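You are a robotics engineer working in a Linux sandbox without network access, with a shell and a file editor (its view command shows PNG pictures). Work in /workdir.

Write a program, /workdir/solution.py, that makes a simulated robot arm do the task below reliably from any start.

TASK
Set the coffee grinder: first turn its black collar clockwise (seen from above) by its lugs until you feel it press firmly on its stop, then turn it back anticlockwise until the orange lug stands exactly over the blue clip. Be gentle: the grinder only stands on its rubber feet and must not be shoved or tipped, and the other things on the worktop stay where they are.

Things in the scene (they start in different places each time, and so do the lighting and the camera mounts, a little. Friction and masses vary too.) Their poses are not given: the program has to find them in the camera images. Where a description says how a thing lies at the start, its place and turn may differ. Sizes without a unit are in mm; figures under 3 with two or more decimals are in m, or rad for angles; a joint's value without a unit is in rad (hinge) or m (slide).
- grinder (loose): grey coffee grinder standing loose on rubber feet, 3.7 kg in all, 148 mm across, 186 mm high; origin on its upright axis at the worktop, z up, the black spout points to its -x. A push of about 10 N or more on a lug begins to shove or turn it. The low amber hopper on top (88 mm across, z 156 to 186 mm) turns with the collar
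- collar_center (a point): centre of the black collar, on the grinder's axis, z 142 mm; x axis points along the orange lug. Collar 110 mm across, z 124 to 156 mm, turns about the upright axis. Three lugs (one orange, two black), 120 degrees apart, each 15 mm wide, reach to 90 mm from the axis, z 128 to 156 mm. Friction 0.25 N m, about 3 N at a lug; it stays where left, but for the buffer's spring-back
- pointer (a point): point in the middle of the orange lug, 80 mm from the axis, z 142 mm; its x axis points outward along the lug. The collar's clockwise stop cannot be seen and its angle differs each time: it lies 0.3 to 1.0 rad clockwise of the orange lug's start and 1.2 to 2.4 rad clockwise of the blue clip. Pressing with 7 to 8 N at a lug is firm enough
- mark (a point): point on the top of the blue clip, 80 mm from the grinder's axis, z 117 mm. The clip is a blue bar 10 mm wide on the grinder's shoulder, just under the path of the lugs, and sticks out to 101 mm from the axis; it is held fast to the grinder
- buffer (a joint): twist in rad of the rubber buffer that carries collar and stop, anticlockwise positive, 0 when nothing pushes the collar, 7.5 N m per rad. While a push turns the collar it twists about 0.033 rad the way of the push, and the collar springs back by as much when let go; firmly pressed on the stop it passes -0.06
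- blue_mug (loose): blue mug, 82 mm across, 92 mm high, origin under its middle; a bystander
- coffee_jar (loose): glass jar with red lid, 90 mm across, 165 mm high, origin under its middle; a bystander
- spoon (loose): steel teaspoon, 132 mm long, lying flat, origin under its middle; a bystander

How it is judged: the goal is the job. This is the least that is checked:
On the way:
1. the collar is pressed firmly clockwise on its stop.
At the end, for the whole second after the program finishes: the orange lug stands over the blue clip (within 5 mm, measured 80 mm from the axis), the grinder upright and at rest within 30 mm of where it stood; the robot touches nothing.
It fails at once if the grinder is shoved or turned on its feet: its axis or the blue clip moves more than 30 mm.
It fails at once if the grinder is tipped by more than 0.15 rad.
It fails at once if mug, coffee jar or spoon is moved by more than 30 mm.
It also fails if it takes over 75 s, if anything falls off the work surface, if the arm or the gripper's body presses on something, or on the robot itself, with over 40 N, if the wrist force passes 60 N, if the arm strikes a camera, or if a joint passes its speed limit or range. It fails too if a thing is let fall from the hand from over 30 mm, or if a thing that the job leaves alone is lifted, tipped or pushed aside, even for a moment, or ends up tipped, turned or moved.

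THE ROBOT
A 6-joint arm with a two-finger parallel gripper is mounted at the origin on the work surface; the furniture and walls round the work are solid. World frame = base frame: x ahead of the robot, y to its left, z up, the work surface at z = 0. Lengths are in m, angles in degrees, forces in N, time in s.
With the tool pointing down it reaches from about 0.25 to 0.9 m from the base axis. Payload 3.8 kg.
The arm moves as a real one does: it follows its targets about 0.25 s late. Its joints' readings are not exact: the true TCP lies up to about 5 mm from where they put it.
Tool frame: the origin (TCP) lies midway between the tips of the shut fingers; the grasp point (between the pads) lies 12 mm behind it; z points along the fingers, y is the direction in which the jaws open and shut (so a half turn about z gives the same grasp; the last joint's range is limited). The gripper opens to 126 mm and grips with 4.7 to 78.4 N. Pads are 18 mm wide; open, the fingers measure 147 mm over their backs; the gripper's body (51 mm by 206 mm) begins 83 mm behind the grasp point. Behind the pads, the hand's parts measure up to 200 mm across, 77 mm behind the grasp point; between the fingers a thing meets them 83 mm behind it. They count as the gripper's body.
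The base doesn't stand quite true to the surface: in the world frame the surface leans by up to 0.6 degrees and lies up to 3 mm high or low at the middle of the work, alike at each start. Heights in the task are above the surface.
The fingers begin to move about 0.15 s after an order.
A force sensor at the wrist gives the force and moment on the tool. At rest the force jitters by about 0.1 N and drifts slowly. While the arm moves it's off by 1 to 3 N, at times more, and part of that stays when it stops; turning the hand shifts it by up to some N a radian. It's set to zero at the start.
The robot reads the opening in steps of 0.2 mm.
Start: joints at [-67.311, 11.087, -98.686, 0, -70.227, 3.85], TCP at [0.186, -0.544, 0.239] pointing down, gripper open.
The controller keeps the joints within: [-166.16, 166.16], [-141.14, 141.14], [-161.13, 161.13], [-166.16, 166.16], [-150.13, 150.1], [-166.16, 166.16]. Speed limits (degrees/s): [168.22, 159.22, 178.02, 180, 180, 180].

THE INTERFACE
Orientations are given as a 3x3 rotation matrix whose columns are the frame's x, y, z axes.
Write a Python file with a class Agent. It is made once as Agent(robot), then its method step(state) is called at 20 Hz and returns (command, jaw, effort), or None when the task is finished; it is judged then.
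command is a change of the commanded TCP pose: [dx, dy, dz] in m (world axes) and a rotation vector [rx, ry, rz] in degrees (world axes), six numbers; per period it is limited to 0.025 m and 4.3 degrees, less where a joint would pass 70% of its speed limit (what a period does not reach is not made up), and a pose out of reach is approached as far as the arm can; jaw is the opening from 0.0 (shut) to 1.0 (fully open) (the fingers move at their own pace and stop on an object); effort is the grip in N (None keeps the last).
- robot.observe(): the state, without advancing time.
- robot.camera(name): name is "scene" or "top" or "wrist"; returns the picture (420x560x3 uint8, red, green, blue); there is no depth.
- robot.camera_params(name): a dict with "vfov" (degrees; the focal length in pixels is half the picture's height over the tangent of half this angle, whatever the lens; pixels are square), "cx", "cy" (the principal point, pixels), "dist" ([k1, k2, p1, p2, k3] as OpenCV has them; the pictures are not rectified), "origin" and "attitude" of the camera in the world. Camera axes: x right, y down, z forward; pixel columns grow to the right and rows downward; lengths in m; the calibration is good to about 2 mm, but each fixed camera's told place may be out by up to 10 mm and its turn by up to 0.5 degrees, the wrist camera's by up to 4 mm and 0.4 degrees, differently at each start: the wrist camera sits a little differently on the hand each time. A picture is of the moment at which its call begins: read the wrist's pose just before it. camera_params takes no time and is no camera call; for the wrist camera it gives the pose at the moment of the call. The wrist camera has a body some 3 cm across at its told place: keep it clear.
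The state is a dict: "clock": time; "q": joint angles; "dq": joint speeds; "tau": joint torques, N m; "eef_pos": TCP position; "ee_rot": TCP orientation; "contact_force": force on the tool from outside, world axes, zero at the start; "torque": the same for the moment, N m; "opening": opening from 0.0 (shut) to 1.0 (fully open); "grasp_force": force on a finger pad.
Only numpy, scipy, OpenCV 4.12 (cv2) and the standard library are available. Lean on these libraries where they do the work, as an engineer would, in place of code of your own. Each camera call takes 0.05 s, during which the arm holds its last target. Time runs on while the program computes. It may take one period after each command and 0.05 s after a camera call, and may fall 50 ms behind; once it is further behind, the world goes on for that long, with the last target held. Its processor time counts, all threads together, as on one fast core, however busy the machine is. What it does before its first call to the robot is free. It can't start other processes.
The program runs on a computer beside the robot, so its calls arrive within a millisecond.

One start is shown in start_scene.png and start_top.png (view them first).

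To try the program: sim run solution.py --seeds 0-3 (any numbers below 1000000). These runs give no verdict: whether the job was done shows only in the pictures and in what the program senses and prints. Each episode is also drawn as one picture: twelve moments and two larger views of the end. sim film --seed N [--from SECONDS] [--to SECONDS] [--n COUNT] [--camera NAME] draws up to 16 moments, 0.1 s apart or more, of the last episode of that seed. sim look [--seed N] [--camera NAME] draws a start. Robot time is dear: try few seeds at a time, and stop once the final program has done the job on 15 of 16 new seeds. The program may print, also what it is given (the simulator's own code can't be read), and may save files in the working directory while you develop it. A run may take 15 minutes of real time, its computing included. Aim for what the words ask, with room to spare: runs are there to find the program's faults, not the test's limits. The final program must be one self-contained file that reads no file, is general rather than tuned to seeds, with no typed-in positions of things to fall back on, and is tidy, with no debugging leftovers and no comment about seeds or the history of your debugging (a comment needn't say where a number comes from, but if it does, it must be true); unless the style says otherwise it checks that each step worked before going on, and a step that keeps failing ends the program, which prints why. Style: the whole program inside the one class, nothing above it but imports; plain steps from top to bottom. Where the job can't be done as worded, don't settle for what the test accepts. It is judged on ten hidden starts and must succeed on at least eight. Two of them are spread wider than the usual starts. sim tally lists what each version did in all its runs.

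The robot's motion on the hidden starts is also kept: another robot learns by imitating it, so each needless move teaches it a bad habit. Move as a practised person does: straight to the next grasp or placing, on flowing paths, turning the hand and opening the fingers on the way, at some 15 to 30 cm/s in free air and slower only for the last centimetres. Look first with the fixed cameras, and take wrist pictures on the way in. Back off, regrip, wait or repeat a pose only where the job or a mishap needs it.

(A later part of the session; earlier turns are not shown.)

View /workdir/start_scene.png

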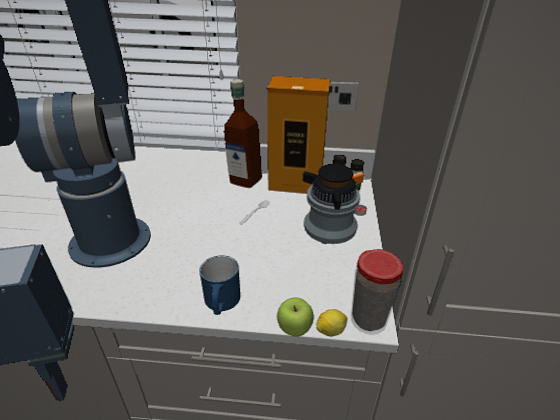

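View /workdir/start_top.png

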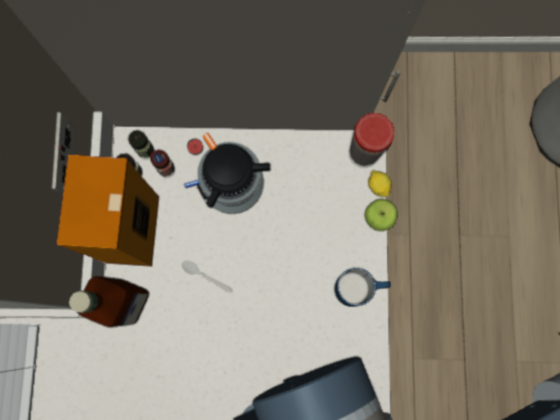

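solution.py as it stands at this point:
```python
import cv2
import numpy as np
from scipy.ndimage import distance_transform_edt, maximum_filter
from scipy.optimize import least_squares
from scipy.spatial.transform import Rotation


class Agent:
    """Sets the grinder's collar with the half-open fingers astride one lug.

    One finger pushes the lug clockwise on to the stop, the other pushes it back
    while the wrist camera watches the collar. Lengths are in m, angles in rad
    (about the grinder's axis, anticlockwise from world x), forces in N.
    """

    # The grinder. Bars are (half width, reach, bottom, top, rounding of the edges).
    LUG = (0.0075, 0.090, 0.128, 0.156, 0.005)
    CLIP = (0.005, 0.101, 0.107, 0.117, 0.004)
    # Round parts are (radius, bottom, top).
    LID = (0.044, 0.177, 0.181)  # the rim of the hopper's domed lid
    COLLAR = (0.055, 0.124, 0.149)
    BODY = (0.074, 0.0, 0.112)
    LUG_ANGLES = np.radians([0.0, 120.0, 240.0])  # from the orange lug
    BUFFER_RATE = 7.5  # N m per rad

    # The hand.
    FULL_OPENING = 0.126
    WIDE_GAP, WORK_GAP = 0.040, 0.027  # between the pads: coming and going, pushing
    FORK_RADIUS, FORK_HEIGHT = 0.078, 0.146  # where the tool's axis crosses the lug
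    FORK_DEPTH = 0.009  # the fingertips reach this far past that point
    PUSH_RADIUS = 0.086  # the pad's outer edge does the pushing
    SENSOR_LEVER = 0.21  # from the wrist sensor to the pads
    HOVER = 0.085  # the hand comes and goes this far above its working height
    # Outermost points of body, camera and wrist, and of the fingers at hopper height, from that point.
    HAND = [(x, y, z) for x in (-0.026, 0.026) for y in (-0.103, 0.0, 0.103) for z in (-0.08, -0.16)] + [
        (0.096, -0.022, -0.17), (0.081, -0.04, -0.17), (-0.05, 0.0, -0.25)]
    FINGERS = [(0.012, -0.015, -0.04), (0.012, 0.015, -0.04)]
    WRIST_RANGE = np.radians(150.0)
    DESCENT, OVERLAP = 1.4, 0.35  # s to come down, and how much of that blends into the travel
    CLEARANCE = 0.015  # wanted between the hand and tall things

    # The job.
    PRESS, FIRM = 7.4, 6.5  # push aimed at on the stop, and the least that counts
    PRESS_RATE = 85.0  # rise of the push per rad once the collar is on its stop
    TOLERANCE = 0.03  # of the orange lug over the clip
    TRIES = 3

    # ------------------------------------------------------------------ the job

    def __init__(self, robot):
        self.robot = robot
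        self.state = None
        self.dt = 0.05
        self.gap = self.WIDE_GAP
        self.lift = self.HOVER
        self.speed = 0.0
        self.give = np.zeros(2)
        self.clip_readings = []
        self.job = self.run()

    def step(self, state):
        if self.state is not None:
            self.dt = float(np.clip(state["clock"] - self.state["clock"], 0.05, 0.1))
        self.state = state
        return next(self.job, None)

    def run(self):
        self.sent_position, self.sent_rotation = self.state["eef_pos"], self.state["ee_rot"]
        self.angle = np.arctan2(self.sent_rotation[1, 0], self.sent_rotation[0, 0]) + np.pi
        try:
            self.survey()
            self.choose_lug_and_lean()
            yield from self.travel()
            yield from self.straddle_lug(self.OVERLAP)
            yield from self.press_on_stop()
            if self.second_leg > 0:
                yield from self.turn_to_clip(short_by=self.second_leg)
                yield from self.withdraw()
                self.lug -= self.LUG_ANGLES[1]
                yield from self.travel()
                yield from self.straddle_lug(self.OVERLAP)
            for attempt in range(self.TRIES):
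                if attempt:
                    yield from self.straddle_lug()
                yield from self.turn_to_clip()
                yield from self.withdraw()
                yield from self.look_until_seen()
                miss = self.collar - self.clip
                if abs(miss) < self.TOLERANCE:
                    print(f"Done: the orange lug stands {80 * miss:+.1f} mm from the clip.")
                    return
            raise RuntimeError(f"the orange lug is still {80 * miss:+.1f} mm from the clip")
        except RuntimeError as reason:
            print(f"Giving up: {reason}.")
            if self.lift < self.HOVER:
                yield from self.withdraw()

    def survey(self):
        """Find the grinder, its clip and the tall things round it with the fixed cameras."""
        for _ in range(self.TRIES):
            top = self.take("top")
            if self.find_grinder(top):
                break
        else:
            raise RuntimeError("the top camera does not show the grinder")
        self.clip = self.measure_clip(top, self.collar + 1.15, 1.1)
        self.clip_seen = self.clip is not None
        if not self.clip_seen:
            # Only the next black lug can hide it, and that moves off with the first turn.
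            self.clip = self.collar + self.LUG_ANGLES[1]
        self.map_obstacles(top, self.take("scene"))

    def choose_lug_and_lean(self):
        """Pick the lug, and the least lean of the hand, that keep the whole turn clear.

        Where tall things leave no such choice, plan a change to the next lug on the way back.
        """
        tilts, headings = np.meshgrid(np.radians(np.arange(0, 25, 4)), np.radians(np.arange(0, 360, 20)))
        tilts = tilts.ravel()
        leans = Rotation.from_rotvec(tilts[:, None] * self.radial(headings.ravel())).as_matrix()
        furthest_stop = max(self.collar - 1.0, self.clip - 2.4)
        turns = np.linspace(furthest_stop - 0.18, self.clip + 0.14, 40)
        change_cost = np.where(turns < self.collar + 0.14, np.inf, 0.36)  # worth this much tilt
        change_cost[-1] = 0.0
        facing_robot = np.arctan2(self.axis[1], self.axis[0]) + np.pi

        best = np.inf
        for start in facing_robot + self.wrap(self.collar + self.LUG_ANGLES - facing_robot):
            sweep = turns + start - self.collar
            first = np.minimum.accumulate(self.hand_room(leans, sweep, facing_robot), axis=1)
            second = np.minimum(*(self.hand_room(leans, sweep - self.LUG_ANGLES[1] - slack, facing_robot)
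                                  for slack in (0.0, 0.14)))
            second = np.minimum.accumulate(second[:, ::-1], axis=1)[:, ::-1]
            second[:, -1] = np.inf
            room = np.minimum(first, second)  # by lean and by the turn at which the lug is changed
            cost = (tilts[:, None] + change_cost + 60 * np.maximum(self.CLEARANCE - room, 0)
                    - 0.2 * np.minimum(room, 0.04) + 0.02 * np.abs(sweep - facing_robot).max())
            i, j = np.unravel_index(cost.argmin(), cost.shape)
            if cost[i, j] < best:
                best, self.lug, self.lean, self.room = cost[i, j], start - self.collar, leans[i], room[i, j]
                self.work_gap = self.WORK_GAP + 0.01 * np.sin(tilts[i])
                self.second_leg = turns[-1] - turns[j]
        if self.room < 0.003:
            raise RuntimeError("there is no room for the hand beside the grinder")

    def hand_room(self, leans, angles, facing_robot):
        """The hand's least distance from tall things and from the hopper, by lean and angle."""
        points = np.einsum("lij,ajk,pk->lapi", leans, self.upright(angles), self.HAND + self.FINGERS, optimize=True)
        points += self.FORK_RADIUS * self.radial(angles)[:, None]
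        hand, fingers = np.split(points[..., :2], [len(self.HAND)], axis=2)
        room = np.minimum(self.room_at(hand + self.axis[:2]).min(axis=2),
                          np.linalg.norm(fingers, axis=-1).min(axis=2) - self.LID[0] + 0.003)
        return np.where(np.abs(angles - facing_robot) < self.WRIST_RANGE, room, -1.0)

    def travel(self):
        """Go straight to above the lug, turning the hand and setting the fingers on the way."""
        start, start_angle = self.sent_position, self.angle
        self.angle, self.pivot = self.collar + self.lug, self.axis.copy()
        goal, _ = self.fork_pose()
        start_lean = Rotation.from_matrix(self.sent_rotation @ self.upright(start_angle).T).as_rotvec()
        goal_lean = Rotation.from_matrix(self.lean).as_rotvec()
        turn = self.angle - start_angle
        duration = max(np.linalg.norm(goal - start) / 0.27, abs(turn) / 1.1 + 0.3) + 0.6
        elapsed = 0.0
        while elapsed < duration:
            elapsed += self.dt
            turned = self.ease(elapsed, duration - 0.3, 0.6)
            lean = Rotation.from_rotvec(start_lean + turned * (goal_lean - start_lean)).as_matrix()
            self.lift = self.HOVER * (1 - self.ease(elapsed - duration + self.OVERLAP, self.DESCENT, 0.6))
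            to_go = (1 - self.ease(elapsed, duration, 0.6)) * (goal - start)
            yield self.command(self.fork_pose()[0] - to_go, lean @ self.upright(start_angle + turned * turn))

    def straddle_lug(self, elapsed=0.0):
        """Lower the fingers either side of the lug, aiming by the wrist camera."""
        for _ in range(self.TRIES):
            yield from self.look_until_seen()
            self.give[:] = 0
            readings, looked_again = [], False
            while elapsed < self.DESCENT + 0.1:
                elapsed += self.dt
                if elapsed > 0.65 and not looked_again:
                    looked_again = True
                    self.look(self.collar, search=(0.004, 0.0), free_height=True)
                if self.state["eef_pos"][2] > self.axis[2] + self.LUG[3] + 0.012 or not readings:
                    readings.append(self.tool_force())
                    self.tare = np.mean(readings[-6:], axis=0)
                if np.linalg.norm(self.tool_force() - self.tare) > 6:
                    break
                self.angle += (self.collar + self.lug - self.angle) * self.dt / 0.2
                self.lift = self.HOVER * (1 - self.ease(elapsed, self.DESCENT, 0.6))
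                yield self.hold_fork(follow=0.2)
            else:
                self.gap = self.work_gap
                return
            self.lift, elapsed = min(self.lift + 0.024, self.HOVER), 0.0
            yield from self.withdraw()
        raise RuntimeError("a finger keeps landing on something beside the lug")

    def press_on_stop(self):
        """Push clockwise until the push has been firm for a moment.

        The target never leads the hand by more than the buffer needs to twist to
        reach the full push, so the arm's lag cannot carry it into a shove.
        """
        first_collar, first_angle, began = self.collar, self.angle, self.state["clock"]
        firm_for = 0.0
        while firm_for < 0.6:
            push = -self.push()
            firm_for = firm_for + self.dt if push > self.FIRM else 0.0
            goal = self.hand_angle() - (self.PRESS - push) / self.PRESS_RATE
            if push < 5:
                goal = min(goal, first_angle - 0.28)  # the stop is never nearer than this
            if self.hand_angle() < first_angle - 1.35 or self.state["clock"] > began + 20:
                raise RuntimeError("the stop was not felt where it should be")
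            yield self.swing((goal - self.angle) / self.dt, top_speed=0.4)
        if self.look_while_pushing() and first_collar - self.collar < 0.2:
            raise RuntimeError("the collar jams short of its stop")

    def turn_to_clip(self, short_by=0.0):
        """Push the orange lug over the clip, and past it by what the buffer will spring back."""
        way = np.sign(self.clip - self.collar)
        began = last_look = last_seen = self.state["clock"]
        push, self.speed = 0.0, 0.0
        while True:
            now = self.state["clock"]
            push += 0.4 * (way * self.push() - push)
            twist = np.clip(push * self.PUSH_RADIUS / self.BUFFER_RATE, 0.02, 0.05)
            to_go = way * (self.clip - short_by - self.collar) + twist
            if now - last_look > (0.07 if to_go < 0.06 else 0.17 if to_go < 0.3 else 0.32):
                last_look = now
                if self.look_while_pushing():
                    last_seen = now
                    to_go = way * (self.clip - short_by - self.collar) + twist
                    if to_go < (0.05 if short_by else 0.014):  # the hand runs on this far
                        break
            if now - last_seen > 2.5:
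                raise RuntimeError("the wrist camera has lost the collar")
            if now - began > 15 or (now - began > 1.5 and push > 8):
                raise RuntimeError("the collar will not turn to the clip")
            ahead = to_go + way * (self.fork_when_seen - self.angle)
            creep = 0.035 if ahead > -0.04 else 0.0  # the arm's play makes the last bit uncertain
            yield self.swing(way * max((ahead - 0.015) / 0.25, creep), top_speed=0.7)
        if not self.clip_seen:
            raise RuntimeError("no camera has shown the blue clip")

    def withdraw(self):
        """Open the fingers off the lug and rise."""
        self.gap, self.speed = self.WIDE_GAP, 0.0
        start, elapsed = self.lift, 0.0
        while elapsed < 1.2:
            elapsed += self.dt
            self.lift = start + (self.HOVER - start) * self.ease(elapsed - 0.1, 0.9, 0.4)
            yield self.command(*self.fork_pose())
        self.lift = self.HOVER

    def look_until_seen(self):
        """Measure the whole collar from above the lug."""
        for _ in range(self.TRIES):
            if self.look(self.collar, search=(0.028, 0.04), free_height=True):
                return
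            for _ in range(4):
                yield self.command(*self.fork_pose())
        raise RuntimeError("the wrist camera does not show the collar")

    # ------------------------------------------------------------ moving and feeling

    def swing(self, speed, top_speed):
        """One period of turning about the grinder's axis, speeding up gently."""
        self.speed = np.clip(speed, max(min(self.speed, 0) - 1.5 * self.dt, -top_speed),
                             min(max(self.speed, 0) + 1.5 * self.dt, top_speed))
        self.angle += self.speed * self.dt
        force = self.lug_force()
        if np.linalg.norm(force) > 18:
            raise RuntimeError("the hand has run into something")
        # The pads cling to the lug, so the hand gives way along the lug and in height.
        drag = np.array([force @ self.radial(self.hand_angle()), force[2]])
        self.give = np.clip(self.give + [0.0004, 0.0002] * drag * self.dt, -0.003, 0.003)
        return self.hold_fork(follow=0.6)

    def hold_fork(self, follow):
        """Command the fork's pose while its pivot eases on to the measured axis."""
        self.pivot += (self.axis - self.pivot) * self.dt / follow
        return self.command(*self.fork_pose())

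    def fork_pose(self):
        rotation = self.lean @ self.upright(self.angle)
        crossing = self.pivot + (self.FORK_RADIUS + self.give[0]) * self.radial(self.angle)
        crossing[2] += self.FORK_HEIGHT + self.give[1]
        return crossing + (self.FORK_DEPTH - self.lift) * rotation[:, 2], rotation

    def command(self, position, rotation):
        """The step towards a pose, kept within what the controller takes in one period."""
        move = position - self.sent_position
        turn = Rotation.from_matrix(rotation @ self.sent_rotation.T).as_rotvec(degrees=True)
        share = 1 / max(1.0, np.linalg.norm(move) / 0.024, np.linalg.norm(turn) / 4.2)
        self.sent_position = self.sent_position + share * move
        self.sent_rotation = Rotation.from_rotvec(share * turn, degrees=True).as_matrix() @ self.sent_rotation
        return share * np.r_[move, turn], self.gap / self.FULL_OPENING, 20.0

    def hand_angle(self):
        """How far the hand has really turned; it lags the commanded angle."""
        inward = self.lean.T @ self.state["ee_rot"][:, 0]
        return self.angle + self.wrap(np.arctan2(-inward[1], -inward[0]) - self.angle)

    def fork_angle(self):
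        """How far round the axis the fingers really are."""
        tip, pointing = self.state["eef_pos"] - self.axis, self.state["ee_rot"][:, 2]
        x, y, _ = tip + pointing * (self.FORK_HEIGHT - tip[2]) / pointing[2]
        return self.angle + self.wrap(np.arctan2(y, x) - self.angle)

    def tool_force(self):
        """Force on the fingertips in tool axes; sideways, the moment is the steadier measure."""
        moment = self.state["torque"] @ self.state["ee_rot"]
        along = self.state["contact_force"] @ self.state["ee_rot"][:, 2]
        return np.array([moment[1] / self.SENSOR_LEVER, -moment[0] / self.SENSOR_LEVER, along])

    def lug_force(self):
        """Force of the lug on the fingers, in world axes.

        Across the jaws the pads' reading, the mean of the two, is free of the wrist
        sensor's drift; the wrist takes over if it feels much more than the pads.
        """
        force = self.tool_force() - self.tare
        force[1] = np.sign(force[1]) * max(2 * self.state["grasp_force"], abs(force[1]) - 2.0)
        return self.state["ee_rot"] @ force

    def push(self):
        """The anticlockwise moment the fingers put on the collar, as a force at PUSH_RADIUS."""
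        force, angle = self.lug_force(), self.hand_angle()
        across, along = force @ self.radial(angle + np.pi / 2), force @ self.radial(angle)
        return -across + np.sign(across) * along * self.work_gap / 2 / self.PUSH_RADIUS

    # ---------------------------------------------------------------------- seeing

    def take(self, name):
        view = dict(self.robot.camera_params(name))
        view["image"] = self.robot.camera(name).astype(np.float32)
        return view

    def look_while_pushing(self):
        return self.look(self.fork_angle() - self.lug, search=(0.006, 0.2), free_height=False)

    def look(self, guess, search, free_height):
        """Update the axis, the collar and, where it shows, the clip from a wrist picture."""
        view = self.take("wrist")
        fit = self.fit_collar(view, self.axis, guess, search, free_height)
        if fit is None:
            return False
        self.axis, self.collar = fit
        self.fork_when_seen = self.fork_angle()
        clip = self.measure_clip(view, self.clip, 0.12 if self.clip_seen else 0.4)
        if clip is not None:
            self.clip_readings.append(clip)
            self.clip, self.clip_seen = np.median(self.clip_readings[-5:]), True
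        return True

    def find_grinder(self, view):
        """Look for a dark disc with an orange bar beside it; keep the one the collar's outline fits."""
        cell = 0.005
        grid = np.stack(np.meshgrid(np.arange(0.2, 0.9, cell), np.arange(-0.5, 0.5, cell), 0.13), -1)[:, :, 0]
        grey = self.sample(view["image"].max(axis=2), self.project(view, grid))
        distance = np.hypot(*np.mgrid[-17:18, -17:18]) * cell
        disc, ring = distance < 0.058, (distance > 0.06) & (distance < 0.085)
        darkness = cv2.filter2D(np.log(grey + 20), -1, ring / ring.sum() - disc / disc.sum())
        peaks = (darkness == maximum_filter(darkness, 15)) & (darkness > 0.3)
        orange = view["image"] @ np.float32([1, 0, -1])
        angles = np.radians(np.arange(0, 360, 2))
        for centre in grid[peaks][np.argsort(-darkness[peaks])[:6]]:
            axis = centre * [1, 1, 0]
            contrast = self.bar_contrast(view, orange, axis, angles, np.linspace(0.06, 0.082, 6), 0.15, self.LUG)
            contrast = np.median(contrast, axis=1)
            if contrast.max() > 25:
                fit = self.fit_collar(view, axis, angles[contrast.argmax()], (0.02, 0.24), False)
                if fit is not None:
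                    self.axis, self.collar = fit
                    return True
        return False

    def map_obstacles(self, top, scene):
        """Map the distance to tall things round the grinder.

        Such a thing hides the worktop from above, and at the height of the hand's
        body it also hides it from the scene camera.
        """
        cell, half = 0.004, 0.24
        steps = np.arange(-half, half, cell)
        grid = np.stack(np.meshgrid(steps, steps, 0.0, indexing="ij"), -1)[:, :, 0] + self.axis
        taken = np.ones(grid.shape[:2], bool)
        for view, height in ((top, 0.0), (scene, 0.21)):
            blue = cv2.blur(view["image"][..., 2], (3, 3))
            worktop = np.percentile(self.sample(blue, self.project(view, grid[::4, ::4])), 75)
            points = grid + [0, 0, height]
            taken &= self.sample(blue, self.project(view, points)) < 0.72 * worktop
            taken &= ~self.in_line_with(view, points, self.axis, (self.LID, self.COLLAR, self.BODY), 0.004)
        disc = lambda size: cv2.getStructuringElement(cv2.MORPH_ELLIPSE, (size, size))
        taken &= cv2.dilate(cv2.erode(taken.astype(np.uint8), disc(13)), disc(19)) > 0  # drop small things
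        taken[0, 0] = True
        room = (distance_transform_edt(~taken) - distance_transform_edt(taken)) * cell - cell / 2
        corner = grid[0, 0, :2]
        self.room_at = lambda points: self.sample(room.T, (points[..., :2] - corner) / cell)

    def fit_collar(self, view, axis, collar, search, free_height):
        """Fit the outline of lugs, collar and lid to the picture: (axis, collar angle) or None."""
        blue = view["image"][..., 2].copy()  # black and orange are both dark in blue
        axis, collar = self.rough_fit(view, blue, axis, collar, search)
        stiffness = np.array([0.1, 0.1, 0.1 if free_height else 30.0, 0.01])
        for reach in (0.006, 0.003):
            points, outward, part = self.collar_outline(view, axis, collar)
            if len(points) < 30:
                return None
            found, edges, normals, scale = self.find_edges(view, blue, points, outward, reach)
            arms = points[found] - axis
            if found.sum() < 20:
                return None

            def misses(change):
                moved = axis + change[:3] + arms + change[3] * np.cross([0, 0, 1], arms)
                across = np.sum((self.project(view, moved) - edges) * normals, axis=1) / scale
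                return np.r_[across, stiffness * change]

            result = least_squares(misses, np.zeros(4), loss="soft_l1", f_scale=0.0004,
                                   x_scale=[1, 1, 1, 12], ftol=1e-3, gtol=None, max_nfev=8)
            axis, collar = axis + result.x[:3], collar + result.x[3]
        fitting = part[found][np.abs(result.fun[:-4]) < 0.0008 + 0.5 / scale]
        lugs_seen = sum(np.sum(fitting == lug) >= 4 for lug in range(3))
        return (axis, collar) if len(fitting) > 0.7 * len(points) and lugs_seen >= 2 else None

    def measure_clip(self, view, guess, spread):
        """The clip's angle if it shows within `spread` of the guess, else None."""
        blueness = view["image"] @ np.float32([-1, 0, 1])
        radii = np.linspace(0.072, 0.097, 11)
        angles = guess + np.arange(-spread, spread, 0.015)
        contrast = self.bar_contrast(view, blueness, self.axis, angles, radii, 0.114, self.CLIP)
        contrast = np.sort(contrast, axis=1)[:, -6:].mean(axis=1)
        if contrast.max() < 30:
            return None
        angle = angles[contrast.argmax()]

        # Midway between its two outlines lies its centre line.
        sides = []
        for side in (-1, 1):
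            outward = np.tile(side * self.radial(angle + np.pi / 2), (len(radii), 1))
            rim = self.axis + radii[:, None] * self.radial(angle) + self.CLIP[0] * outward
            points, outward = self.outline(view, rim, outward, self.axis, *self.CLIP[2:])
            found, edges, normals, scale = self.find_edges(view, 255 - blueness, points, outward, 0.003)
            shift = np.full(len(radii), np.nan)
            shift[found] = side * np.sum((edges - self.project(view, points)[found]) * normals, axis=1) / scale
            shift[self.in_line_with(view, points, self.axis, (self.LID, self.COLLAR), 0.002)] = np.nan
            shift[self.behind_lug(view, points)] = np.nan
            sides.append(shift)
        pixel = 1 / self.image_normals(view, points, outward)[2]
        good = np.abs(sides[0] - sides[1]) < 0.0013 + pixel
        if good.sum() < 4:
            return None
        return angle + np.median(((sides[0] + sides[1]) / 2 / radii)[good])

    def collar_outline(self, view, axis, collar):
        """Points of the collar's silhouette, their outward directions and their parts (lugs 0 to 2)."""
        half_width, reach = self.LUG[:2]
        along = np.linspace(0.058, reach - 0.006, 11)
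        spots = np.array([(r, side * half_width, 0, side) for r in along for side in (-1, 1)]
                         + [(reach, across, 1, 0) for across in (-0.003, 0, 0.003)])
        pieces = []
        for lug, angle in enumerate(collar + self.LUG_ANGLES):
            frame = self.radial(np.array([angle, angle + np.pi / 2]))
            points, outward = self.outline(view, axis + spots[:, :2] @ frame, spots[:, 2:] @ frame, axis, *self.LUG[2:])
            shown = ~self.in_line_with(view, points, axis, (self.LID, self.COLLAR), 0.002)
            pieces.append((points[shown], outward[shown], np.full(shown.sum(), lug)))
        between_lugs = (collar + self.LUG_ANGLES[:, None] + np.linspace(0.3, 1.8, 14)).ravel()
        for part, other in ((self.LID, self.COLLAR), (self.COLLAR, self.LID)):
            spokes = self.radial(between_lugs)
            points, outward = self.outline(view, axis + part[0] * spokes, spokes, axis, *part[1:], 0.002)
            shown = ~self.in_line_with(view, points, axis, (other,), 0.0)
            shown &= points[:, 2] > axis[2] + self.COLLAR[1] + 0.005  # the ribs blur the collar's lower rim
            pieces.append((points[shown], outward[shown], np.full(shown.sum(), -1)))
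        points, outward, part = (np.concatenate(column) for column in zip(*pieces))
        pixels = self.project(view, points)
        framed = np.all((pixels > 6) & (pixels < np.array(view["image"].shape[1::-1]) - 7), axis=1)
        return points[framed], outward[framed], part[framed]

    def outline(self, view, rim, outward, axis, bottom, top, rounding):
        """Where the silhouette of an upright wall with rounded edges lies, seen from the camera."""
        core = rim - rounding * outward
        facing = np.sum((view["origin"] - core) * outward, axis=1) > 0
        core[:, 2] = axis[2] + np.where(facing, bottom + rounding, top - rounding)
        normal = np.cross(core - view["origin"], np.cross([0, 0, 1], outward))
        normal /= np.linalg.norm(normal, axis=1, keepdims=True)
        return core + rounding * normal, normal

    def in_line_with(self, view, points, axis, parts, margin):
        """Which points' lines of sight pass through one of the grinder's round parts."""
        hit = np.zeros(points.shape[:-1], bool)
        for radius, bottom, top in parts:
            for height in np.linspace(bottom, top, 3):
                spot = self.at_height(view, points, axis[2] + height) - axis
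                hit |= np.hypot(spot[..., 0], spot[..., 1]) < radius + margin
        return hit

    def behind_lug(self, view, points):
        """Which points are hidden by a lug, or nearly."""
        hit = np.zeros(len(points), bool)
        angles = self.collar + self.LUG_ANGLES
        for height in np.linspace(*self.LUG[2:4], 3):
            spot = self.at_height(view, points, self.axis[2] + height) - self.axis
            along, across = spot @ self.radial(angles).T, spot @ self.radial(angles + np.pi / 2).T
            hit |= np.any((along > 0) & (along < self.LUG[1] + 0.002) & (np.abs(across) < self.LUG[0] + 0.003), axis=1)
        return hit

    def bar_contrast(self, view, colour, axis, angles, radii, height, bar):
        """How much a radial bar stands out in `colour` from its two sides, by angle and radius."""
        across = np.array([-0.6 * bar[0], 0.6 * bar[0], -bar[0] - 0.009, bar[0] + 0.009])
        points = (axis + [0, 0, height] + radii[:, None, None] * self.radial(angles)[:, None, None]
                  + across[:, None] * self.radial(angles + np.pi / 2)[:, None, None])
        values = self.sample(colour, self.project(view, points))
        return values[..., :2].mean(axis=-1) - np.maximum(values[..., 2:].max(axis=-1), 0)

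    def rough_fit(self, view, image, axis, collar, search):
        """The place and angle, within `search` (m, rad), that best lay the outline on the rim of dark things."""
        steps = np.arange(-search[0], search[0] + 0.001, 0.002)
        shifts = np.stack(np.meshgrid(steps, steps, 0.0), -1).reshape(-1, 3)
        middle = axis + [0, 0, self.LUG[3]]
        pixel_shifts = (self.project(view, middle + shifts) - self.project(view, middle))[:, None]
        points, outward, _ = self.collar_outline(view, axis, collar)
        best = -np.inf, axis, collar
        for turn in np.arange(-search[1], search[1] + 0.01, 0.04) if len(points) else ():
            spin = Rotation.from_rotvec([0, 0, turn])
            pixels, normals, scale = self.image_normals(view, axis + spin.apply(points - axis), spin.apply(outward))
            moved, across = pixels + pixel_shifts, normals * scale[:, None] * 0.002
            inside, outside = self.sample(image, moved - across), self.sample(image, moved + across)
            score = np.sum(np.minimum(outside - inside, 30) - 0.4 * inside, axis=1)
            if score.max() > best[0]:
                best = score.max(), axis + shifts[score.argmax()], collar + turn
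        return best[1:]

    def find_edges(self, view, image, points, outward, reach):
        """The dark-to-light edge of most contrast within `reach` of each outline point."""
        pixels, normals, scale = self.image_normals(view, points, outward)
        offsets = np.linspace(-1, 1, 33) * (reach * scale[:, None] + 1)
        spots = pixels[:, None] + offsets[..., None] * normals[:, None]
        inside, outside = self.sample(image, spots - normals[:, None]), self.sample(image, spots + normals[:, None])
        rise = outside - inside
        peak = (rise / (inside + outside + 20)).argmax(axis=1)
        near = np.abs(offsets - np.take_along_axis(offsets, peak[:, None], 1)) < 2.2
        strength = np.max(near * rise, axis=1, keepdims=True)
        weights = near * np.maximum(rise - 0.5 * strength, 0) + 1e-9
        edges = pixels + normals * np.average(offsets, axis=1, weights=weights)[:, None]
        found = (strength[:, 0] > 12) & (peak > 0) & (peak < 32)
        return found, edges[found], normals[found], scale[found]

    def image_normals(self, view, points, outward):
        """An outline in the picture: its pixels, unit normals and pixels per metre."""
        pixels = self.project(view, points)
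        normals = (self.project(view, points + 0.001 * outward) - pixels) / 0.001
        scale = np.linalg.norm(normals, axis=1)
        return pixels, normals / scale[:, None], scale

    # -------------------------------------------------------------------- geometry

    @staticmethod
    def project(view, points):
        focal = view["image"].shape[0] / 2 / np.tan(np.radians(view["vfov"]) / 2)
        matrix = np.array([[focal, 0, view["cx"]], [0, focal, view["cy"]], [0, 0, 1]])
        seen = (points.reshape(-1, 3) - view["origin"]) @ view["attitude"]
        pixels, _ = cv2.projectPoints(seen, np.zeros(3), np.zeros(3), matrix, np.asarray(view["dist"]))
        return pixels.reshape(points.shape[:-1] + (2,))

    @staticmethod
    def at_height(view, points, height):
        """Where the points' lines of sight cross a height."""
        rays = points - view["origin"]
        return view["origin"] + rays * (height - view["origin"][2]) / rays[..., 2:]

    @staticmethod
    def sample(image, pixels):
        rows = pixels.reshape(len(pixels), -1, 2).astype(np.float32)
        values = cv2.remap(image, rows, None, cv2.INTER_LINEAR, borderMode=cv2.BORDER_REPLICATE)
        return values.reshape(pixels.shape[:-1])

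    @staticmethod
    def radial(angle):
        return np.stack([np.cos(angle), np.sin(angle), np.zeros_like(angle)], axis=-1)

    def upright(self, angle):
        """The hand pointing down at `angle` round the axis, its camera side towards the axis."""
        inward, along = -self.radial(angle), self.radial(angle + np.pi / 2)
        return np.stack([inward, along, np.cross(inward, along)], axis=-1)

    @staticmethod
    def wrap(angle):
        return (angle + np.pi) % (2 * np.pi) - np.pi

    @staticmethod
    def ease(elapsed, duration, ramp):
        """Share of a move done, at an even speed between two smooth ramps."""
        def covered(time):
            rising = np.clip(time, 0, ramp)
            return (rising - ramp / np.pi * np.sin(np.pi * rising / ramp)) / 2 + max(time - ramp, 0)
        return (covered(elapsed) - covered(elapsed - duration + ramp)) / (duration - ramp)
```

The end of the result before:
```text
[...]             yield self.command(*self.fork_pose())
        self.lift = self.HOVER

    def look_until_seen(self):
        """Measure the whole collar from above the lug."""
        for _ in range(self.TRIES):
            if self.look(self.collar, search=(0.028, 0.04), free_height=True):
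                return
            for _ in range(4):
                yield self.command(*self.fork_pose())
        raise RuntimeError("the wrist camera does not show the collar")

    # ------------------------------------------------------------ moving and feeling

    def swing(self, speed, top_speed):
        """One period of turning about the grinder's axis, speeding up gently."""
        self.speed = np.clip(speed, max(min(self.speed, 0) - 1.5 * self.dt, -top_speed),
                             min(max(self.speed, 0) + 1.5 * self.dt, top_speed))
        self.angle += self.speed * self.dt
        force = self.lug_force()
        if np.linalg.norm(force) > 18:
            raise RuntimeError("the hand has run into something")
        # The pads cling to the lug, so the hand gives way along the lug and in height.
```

```bash
cd /workdir; python3 - <<'E'
s=open('solution.py').read()
def rep(a,b):
    global s
    assert s.count(a)==1,a
    s=s.replace(a,b)
rep('''        for _ in range(self.TRIES):
            if self.look(self.collar, search=(0.028, 0.04), free_height=True):''','''        for attempt in range(self.TRIES):
            if self.look(self.collar, search=(0.028, 0.04 + 0.12 * attempt), free_height=True):''')
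rep('''        self.clip = self.measure_clip(top, self.collar + 1.15, 1.1)
        self.clip_seen = self.clip is not None
        if not self.clip_seen:
            # Only the next black lug can hide it, and that moves off with the first turn.
            self.clip = self.collar + self.LUG_ANGLES[1]
''','''        # Only the next black lug can hide the clip; the wrist camera then finds it once that moves.
        self.clip = self.collar + self.LUG_ANGLES[1]
        self.note_clip(self.measure_clip(top, self.collar + 1.15, 1.1))
''')
rep('''        clip = self.measure_clip(view, self.clip, 0.12 if self.clip_seen else 0.4)
        if clip is not None:
            self.clip_readings.append(clip)
            self.clip, self.clip_seen = np.median(self.clip_readings[-5:]), True
        return True
''','''        self.note_clip(self.measure_clip(view, self.clip, 0.12 if self.clip_readings else 0.5))
        return True

    def note_clip(self, reading):
        if reading is not None:
            self.clip_readings.append(reading)
            self.clip = np.median(self.clip_readings[-5:])
''')
rep("if not self.clip_seen:","if not self.clip_readings:")
rep('''            shift[self.behind_lug(view, points)] = np.nan
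''','''            shift[self.behind_lug(view, points) | ~self.in_frame(view, points)] = np.nan
''')
rep('''        pixels = self.project(view, points)
        framed = np.all((pixels > 6) & (pixels < np.array(view["image"].shape[1::-1]) - 7), axis=1)
''','''        framed = self.in_frame(view, points)
''')
rep('''    def in_line_with(''','''    def in_frame(self, view, points):
        pixels = self.project(view, points)
        return np.all((pixels > 6) & (pixels < np.array(view["image"].shape[1::-1]) - 7), axis=1)

    def in_line_with(''')
rep('''        disc = lambda size: cv2.getStructuringElement(cv2.MORPH_ELLIPSE, (size, size))
        taken &= cv2.dilate(cv2.erode(taken.astype(np.uint8), disc(13)), disc(19)) > 0  # drop small things
        taken[0, 0] = True
        room = (distance_transform_edt(~taken) - distance_transform_edt(taken)) * cell - cell / 2
        corner = grid[0, 0, :2]
        self.room_at = lambda points: self.sample(room.T, (points[..., :2] - corner) / cell)
''','''        small, large = (cv2.getStructuringElement(cv2.MORPH_ELLIPSE, (size, size)) for size in (13, 19))
        taken &= cv2.dilate(cv2.erode(taken.astype(np.uint8), small), large) > 0  # drop small things
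        taken[0, 0] = True  # the distance transform needs something to measure from
        distances = (distance_transform_edt(~taken) - distance_transform_edt(taken)) * cell - cell / 2
        self.obstacle_map = distances.T, grid[0, 0, :2], cell

    def room_at(self, spots):
        """The distance from (x, y) spots to the nearest tall thing, negative inside it."""
        distances, corner, cell = self.obstacle_map
        return self.sample(distances, (spots - corner) / cell)
''')
rep('''            raise RuntimeError("the collar jams short of its stop")
''','''            raise RuntimeError("the collar jams short of its stop")
        print(f"Pressed on the stop with {push:.1f} N after {first_collar - self.collar:.2f} rad.")
''')
rep("WRIST_RANGE = np.radians(150.0)","WRIST_RANGE = np.radians(150.0)  # either way from the side of the grinder that faces the robot")
rep("        self.give = np.zeros(2)\n","        self.give = np.zeros(2)  # how far the hand has yielded along the lug and in height\n")
rep("TOLERANCE = 0.03  # of the orange lug over the clip","TOLERANCE = 0.03  # rad, of the orange lug over the clip")
open('solution.py','w').write(s)
E
sed -i 's/A.clip_seen/bool(A.clip_readings)/' tl.py tv.py; python3 tl.py | grep -c 'does not\|no clip'; sim run solution.py --seeds 2000-2007
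```

```text
0
seed 2000: ran (17.05 s)
  peaks (forces smoothed over 0.04 s; joint_speed as a share of its limit): {'wrist_N': 9.32, 'joint_speed': 0.27}
  printed:
    Pressed on the stop with 7.3 N after 1.06 rad.
    Done: the orange lug stands -0.5 mm from the clip.
seed 2001: ran (17.1 s)
  peaks (forces smoothed over 0.04 s; joint_speed as a share of its limit): {'wrist_N': 10.75, 'joint_speed': 0.29}
  printed:
    Pressed on the stop with 7.4 N after 1.09 rad.
    Done: the orange lug stands -0.1 mm from the clip.
seed 2002: ran (15.95 s)
  peaks (forces smoothed over 0.04 s; joint_speed as a share of its limit): {'wrist_N': 8.19, 'joint_speed': 0.3}
  printed:
    Pressed on the stop with 7.2 N after 0.77 rad.
    Done: the orange lug stands +0.7 mm from the clip.
seed 2003: ran (13.85 s)
  peaks (forces smoothed over 0.04 s; joint_speed as a share of its limit): {'wrist_N': 9.88, 'joint_speed': 0.29}
  printed:
    Pressed on the stop with 6.9 N after 0.52 rad.
    Done: the orange lug stands -0.2 mm from the clip.
seed 2004: ran (15.3 s)
  peaks (forces smoothed over 0.04 s; joint_speed as a share of its limit): {'wrist_N': 10.23, 'joint_speed': 0.28}
  printed:
    Pressed on the stop with 7.2 N after 0.79 rad.
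    Done: the orange lug stands +0.4 mm from the clip.
seed 2005: ran (15.5 s)
  peaks (forces smoothed over 0.04 s; joint_speed as a share of its limit): {'wrist_N': 9.77, 'joint_speed': 0.29}
  printed:
    Pressed on the stop with 7.4 N after 0.74 rad.
    Done: the orange lug stands -0.5 mm from the clip.
seed 2006: ran (14.55 s)
  peaks (forces smoothed over 0.04 s; joint_speed as a share of its limit): {'wrist_N': 10.49, 'joint_speed': 0.28}
  printed:
    Pressed on the stop with 7.2 N after 0.44 rad.
    Done: the orange lug stands -0.4 mm from the clip.
seed 2007: ran (16.4 s)
  peaks (forces smoothed over 0.04 s; joint_speed as a share of its limit): {'wrist_N': 9.5, 'joint_speed': 0.29}
  printed:
    Pressed on the stop with 7.4 N after 0.89 rad.
    Done: the orange lug stands -0.5 mm from the clip.
seed 2000 drawn, picture: /workdir/pics/film_33_2000.png
seed 2001 drawn, picture: /workdir/pics/film_33_2001.png
seed 2002 drawn, picture: /workdir/pics/film_33_2002.png
seed 2003 drawn, picture: /workdir/pics/film_33_2003.png
seed 2004 drawn, picture: /workdir/pics/film_33_2004.png
seed 2005 drawn, picture: /workdir/pics/film_33_2005.png
seed 2006 drawn, picture: /workdir/pics/film_33_2006.png
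seed 2007 drawn, picture: /workdir/pics/film_33_2007.png
8 run
```

```bash
cd /workdir; sim run solution.py --seeds 2008-2015 | grep -v drawn; python3 -c "
import cv2,glob,numpy as np
f=sorted(glob.glob('pics/film_*_20[01]?.png'),key=lambda s:s[-8:]);print(len(f))
o=[cv2.resize(cv2.imread(x)[675:],None,fx=.55,fy=.55,interpolation=cv2.INTER_AREA) for x in f]
o+=[o[0]*0]*2
cv2.imwrite('d/m.png',np.vstack([np.hstack(o[i:i+3]) for i in range(0,18,3)]))"; sim tally
```

View /workdir/d/m.png

```text
seed 2008: ran (14.35 s)
  peaks (forces smoothed over 0.04 s; joint_speed as a share of its limit): {'wrist_N': 11.18, 'joint_speed': 0.29}
  printed:
    Pressed on the stop with 7.3 N after 0.63 rad.
    Done: the orange lug stands +0.0 mm from the clip.
seed 2009: ran (16.55 s)
  peaks (forces smoothed over 0.04 s; joint_speed as a share of its limit): {'wrist_N': 11.21, 'joint_speed': 0.28}
  printed:
    Pressed on the stop with 7.3 N after 0.86 rad.
    Done: the orange lug stands -0.5 mm from the clip.
seed 2010: ran (16.35 s)
  peaks (forces smoothed over 0.04 s; joint_speed as a share of its limit): {'wrist_N': 9.73, 'joint_speed': 0.28}
  printed:
    Pressed on the stop with 7.2 N after 0.91 rad.
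    Done: the orange lug stands -0.2 mm from the clip.
seed 2011: ran (15.1 s)
  peaks (forces smoothed over 0.04 s; joint_speed as a share of its limit): {'wrist_N': 10.01, 'joint_speed': 0.28}
  printed:
    Pressed on the stop with 7.3 N after 0.87 rad.
    Done: the orange lug stands +0.1 mm from the clip.
seed 2012: ran (15.2 s)
  peaks (forces smoothed over 0.04 s; joint_speed as a share of its limit): {'wrist_N': 8.28, 'joint_speed': 0.28}
  printed:
    Pressed on the stop with 7.0 N after 0.65 rad.
    Done: the orange lug stands -0.4 mm from the clip.
seed 2013: ran (14.8 s)
  peaks (forces smoothed over 0.04 s; joint_speed as a share of its limit): {'wrist_N': 9.41, 'joint_speed': 0.28}
  printed:
    Pressed on the stop with 7.1 N after 0.76 rad.
    Done: the orange lug stands +0.5 mm from the clip.
seed 2014: ran (15.95 s)
  peaks (forces smoothed over 0.04 s; joint_speed as a share of its limit): {'wrist_N': 8.72, 'joint_speed': 0.29}
  printed:
    Pressed on the stop with 7.3 N after 0.85 rad.
    Done: the orange lug stands -0.2 mm from the clip.
seed 2015: ran (16.25 s)
  peaks (forces smoothed over 0.04 s; joint_speed as a share of its limit): {'wrist_N': 10.09, 'joint_speed': 0.28}
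  printed:
    Pressed on the stop with 7.2 N after 0.83 rad.
    Done: the orange lug stands -0.3 mm from the clip.
8 run
16
version 1, cap.py: 1 runs, on seeds 0; peak wrist force 0 N, highest fall 0 mm, largest shift of a thing to be left alone 0 mm
version 2, cap.py: 11 runs, on seeds 1-11; peak wrist force 0 N, highest fall 0 mm, largest shift of a thing to be left alone 0 mm
version 3, probe.py: 1 runs, on seeds 6; peak wrist force 12 N, highest fall 0 mm, largest shift of a thing to be left alone 0 mm
version 4, dev.py: 3 runs, on seeds 4-6; peak wrist force 10 N, highest fall 0 mm, largest shift of a thing to be left alone 0 mm
version 5, dev.py: 4 runs, on seeds 109,123,147-148; peak wrist force 10 N, highest fall 0 mm, largest shift of a thing to be left alone 0 mm
version 6, dev.py: 5 runs, on seeds 0,2,7,9,148; peak wrist force 10 N, highest fall 0 mm, largest shift of a thing to be left alone 0 mm
version 7, solution.py as it stands: 16 runs, on seeds 2000-2015; peak wrist force 11 N, highest fall 0 mm, largest shift of a thing to be left alone 0 mm
```

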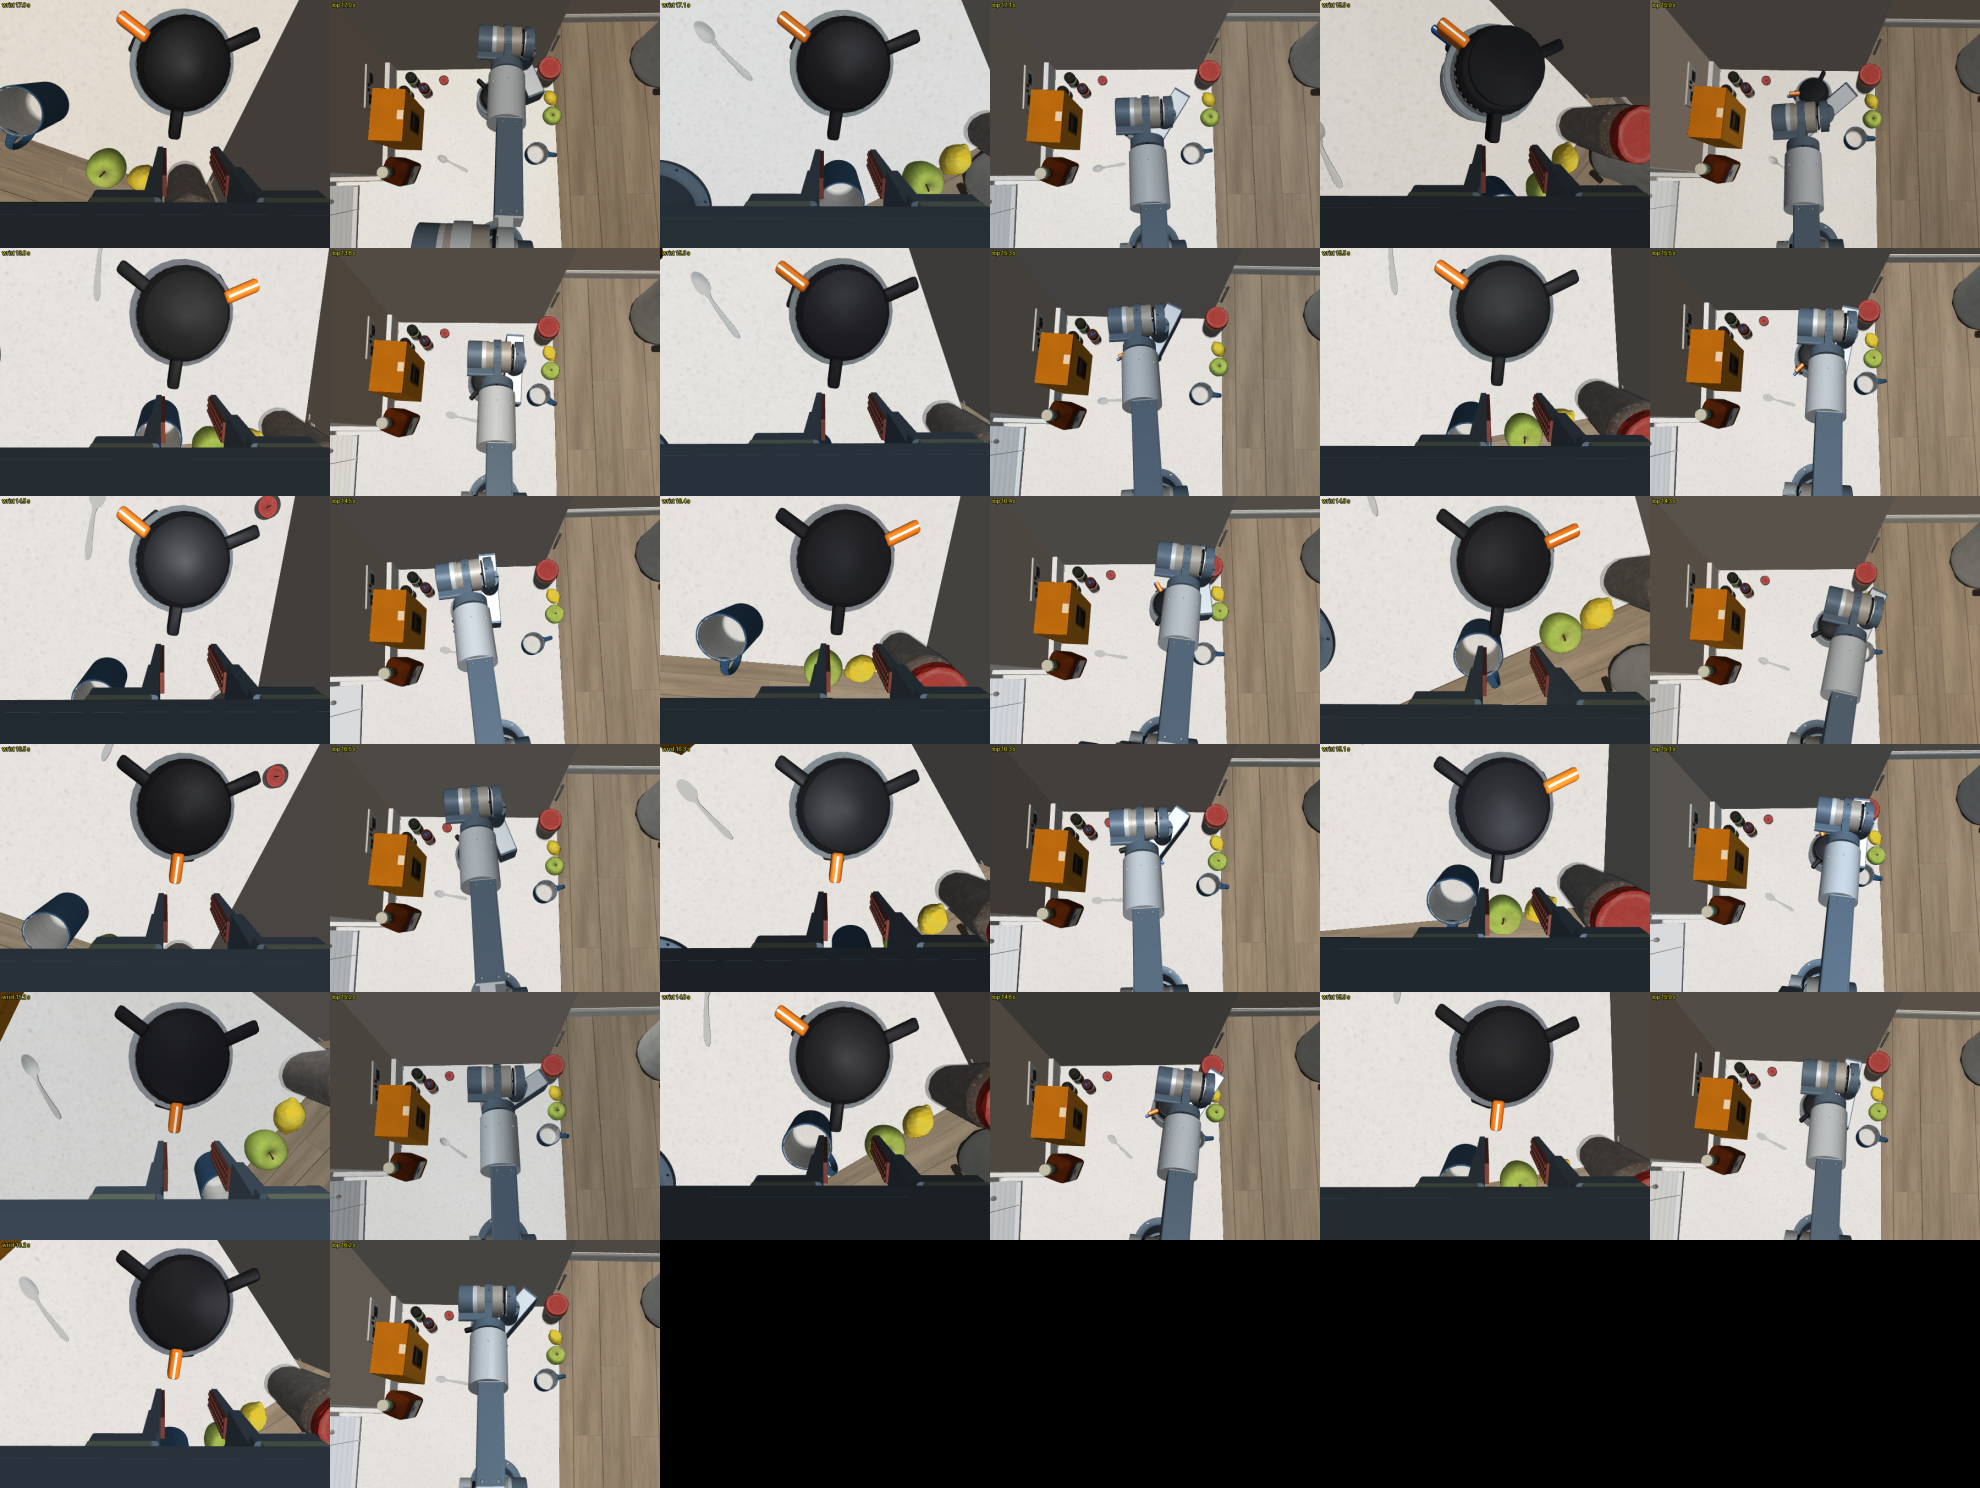

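```bash
cd /workdir; grep -n -i "seed\|debug\|pickle\|open(\|print(\|self\.q\b\|sides=" solution.py; wc -l solution.py; awk 'length>120' solution.py | wc -l
```

```text
90:                    print(f"Done: the orange lug stands {80 * miss:+.1f} mm from the clip.")
94:            print(f"Giving up: {reason}.")
216:        print(f"Pressed on the stop with {push:.1f} N after {first_collar - self.collar:.2f} rad.")
606 solution.py
0
```

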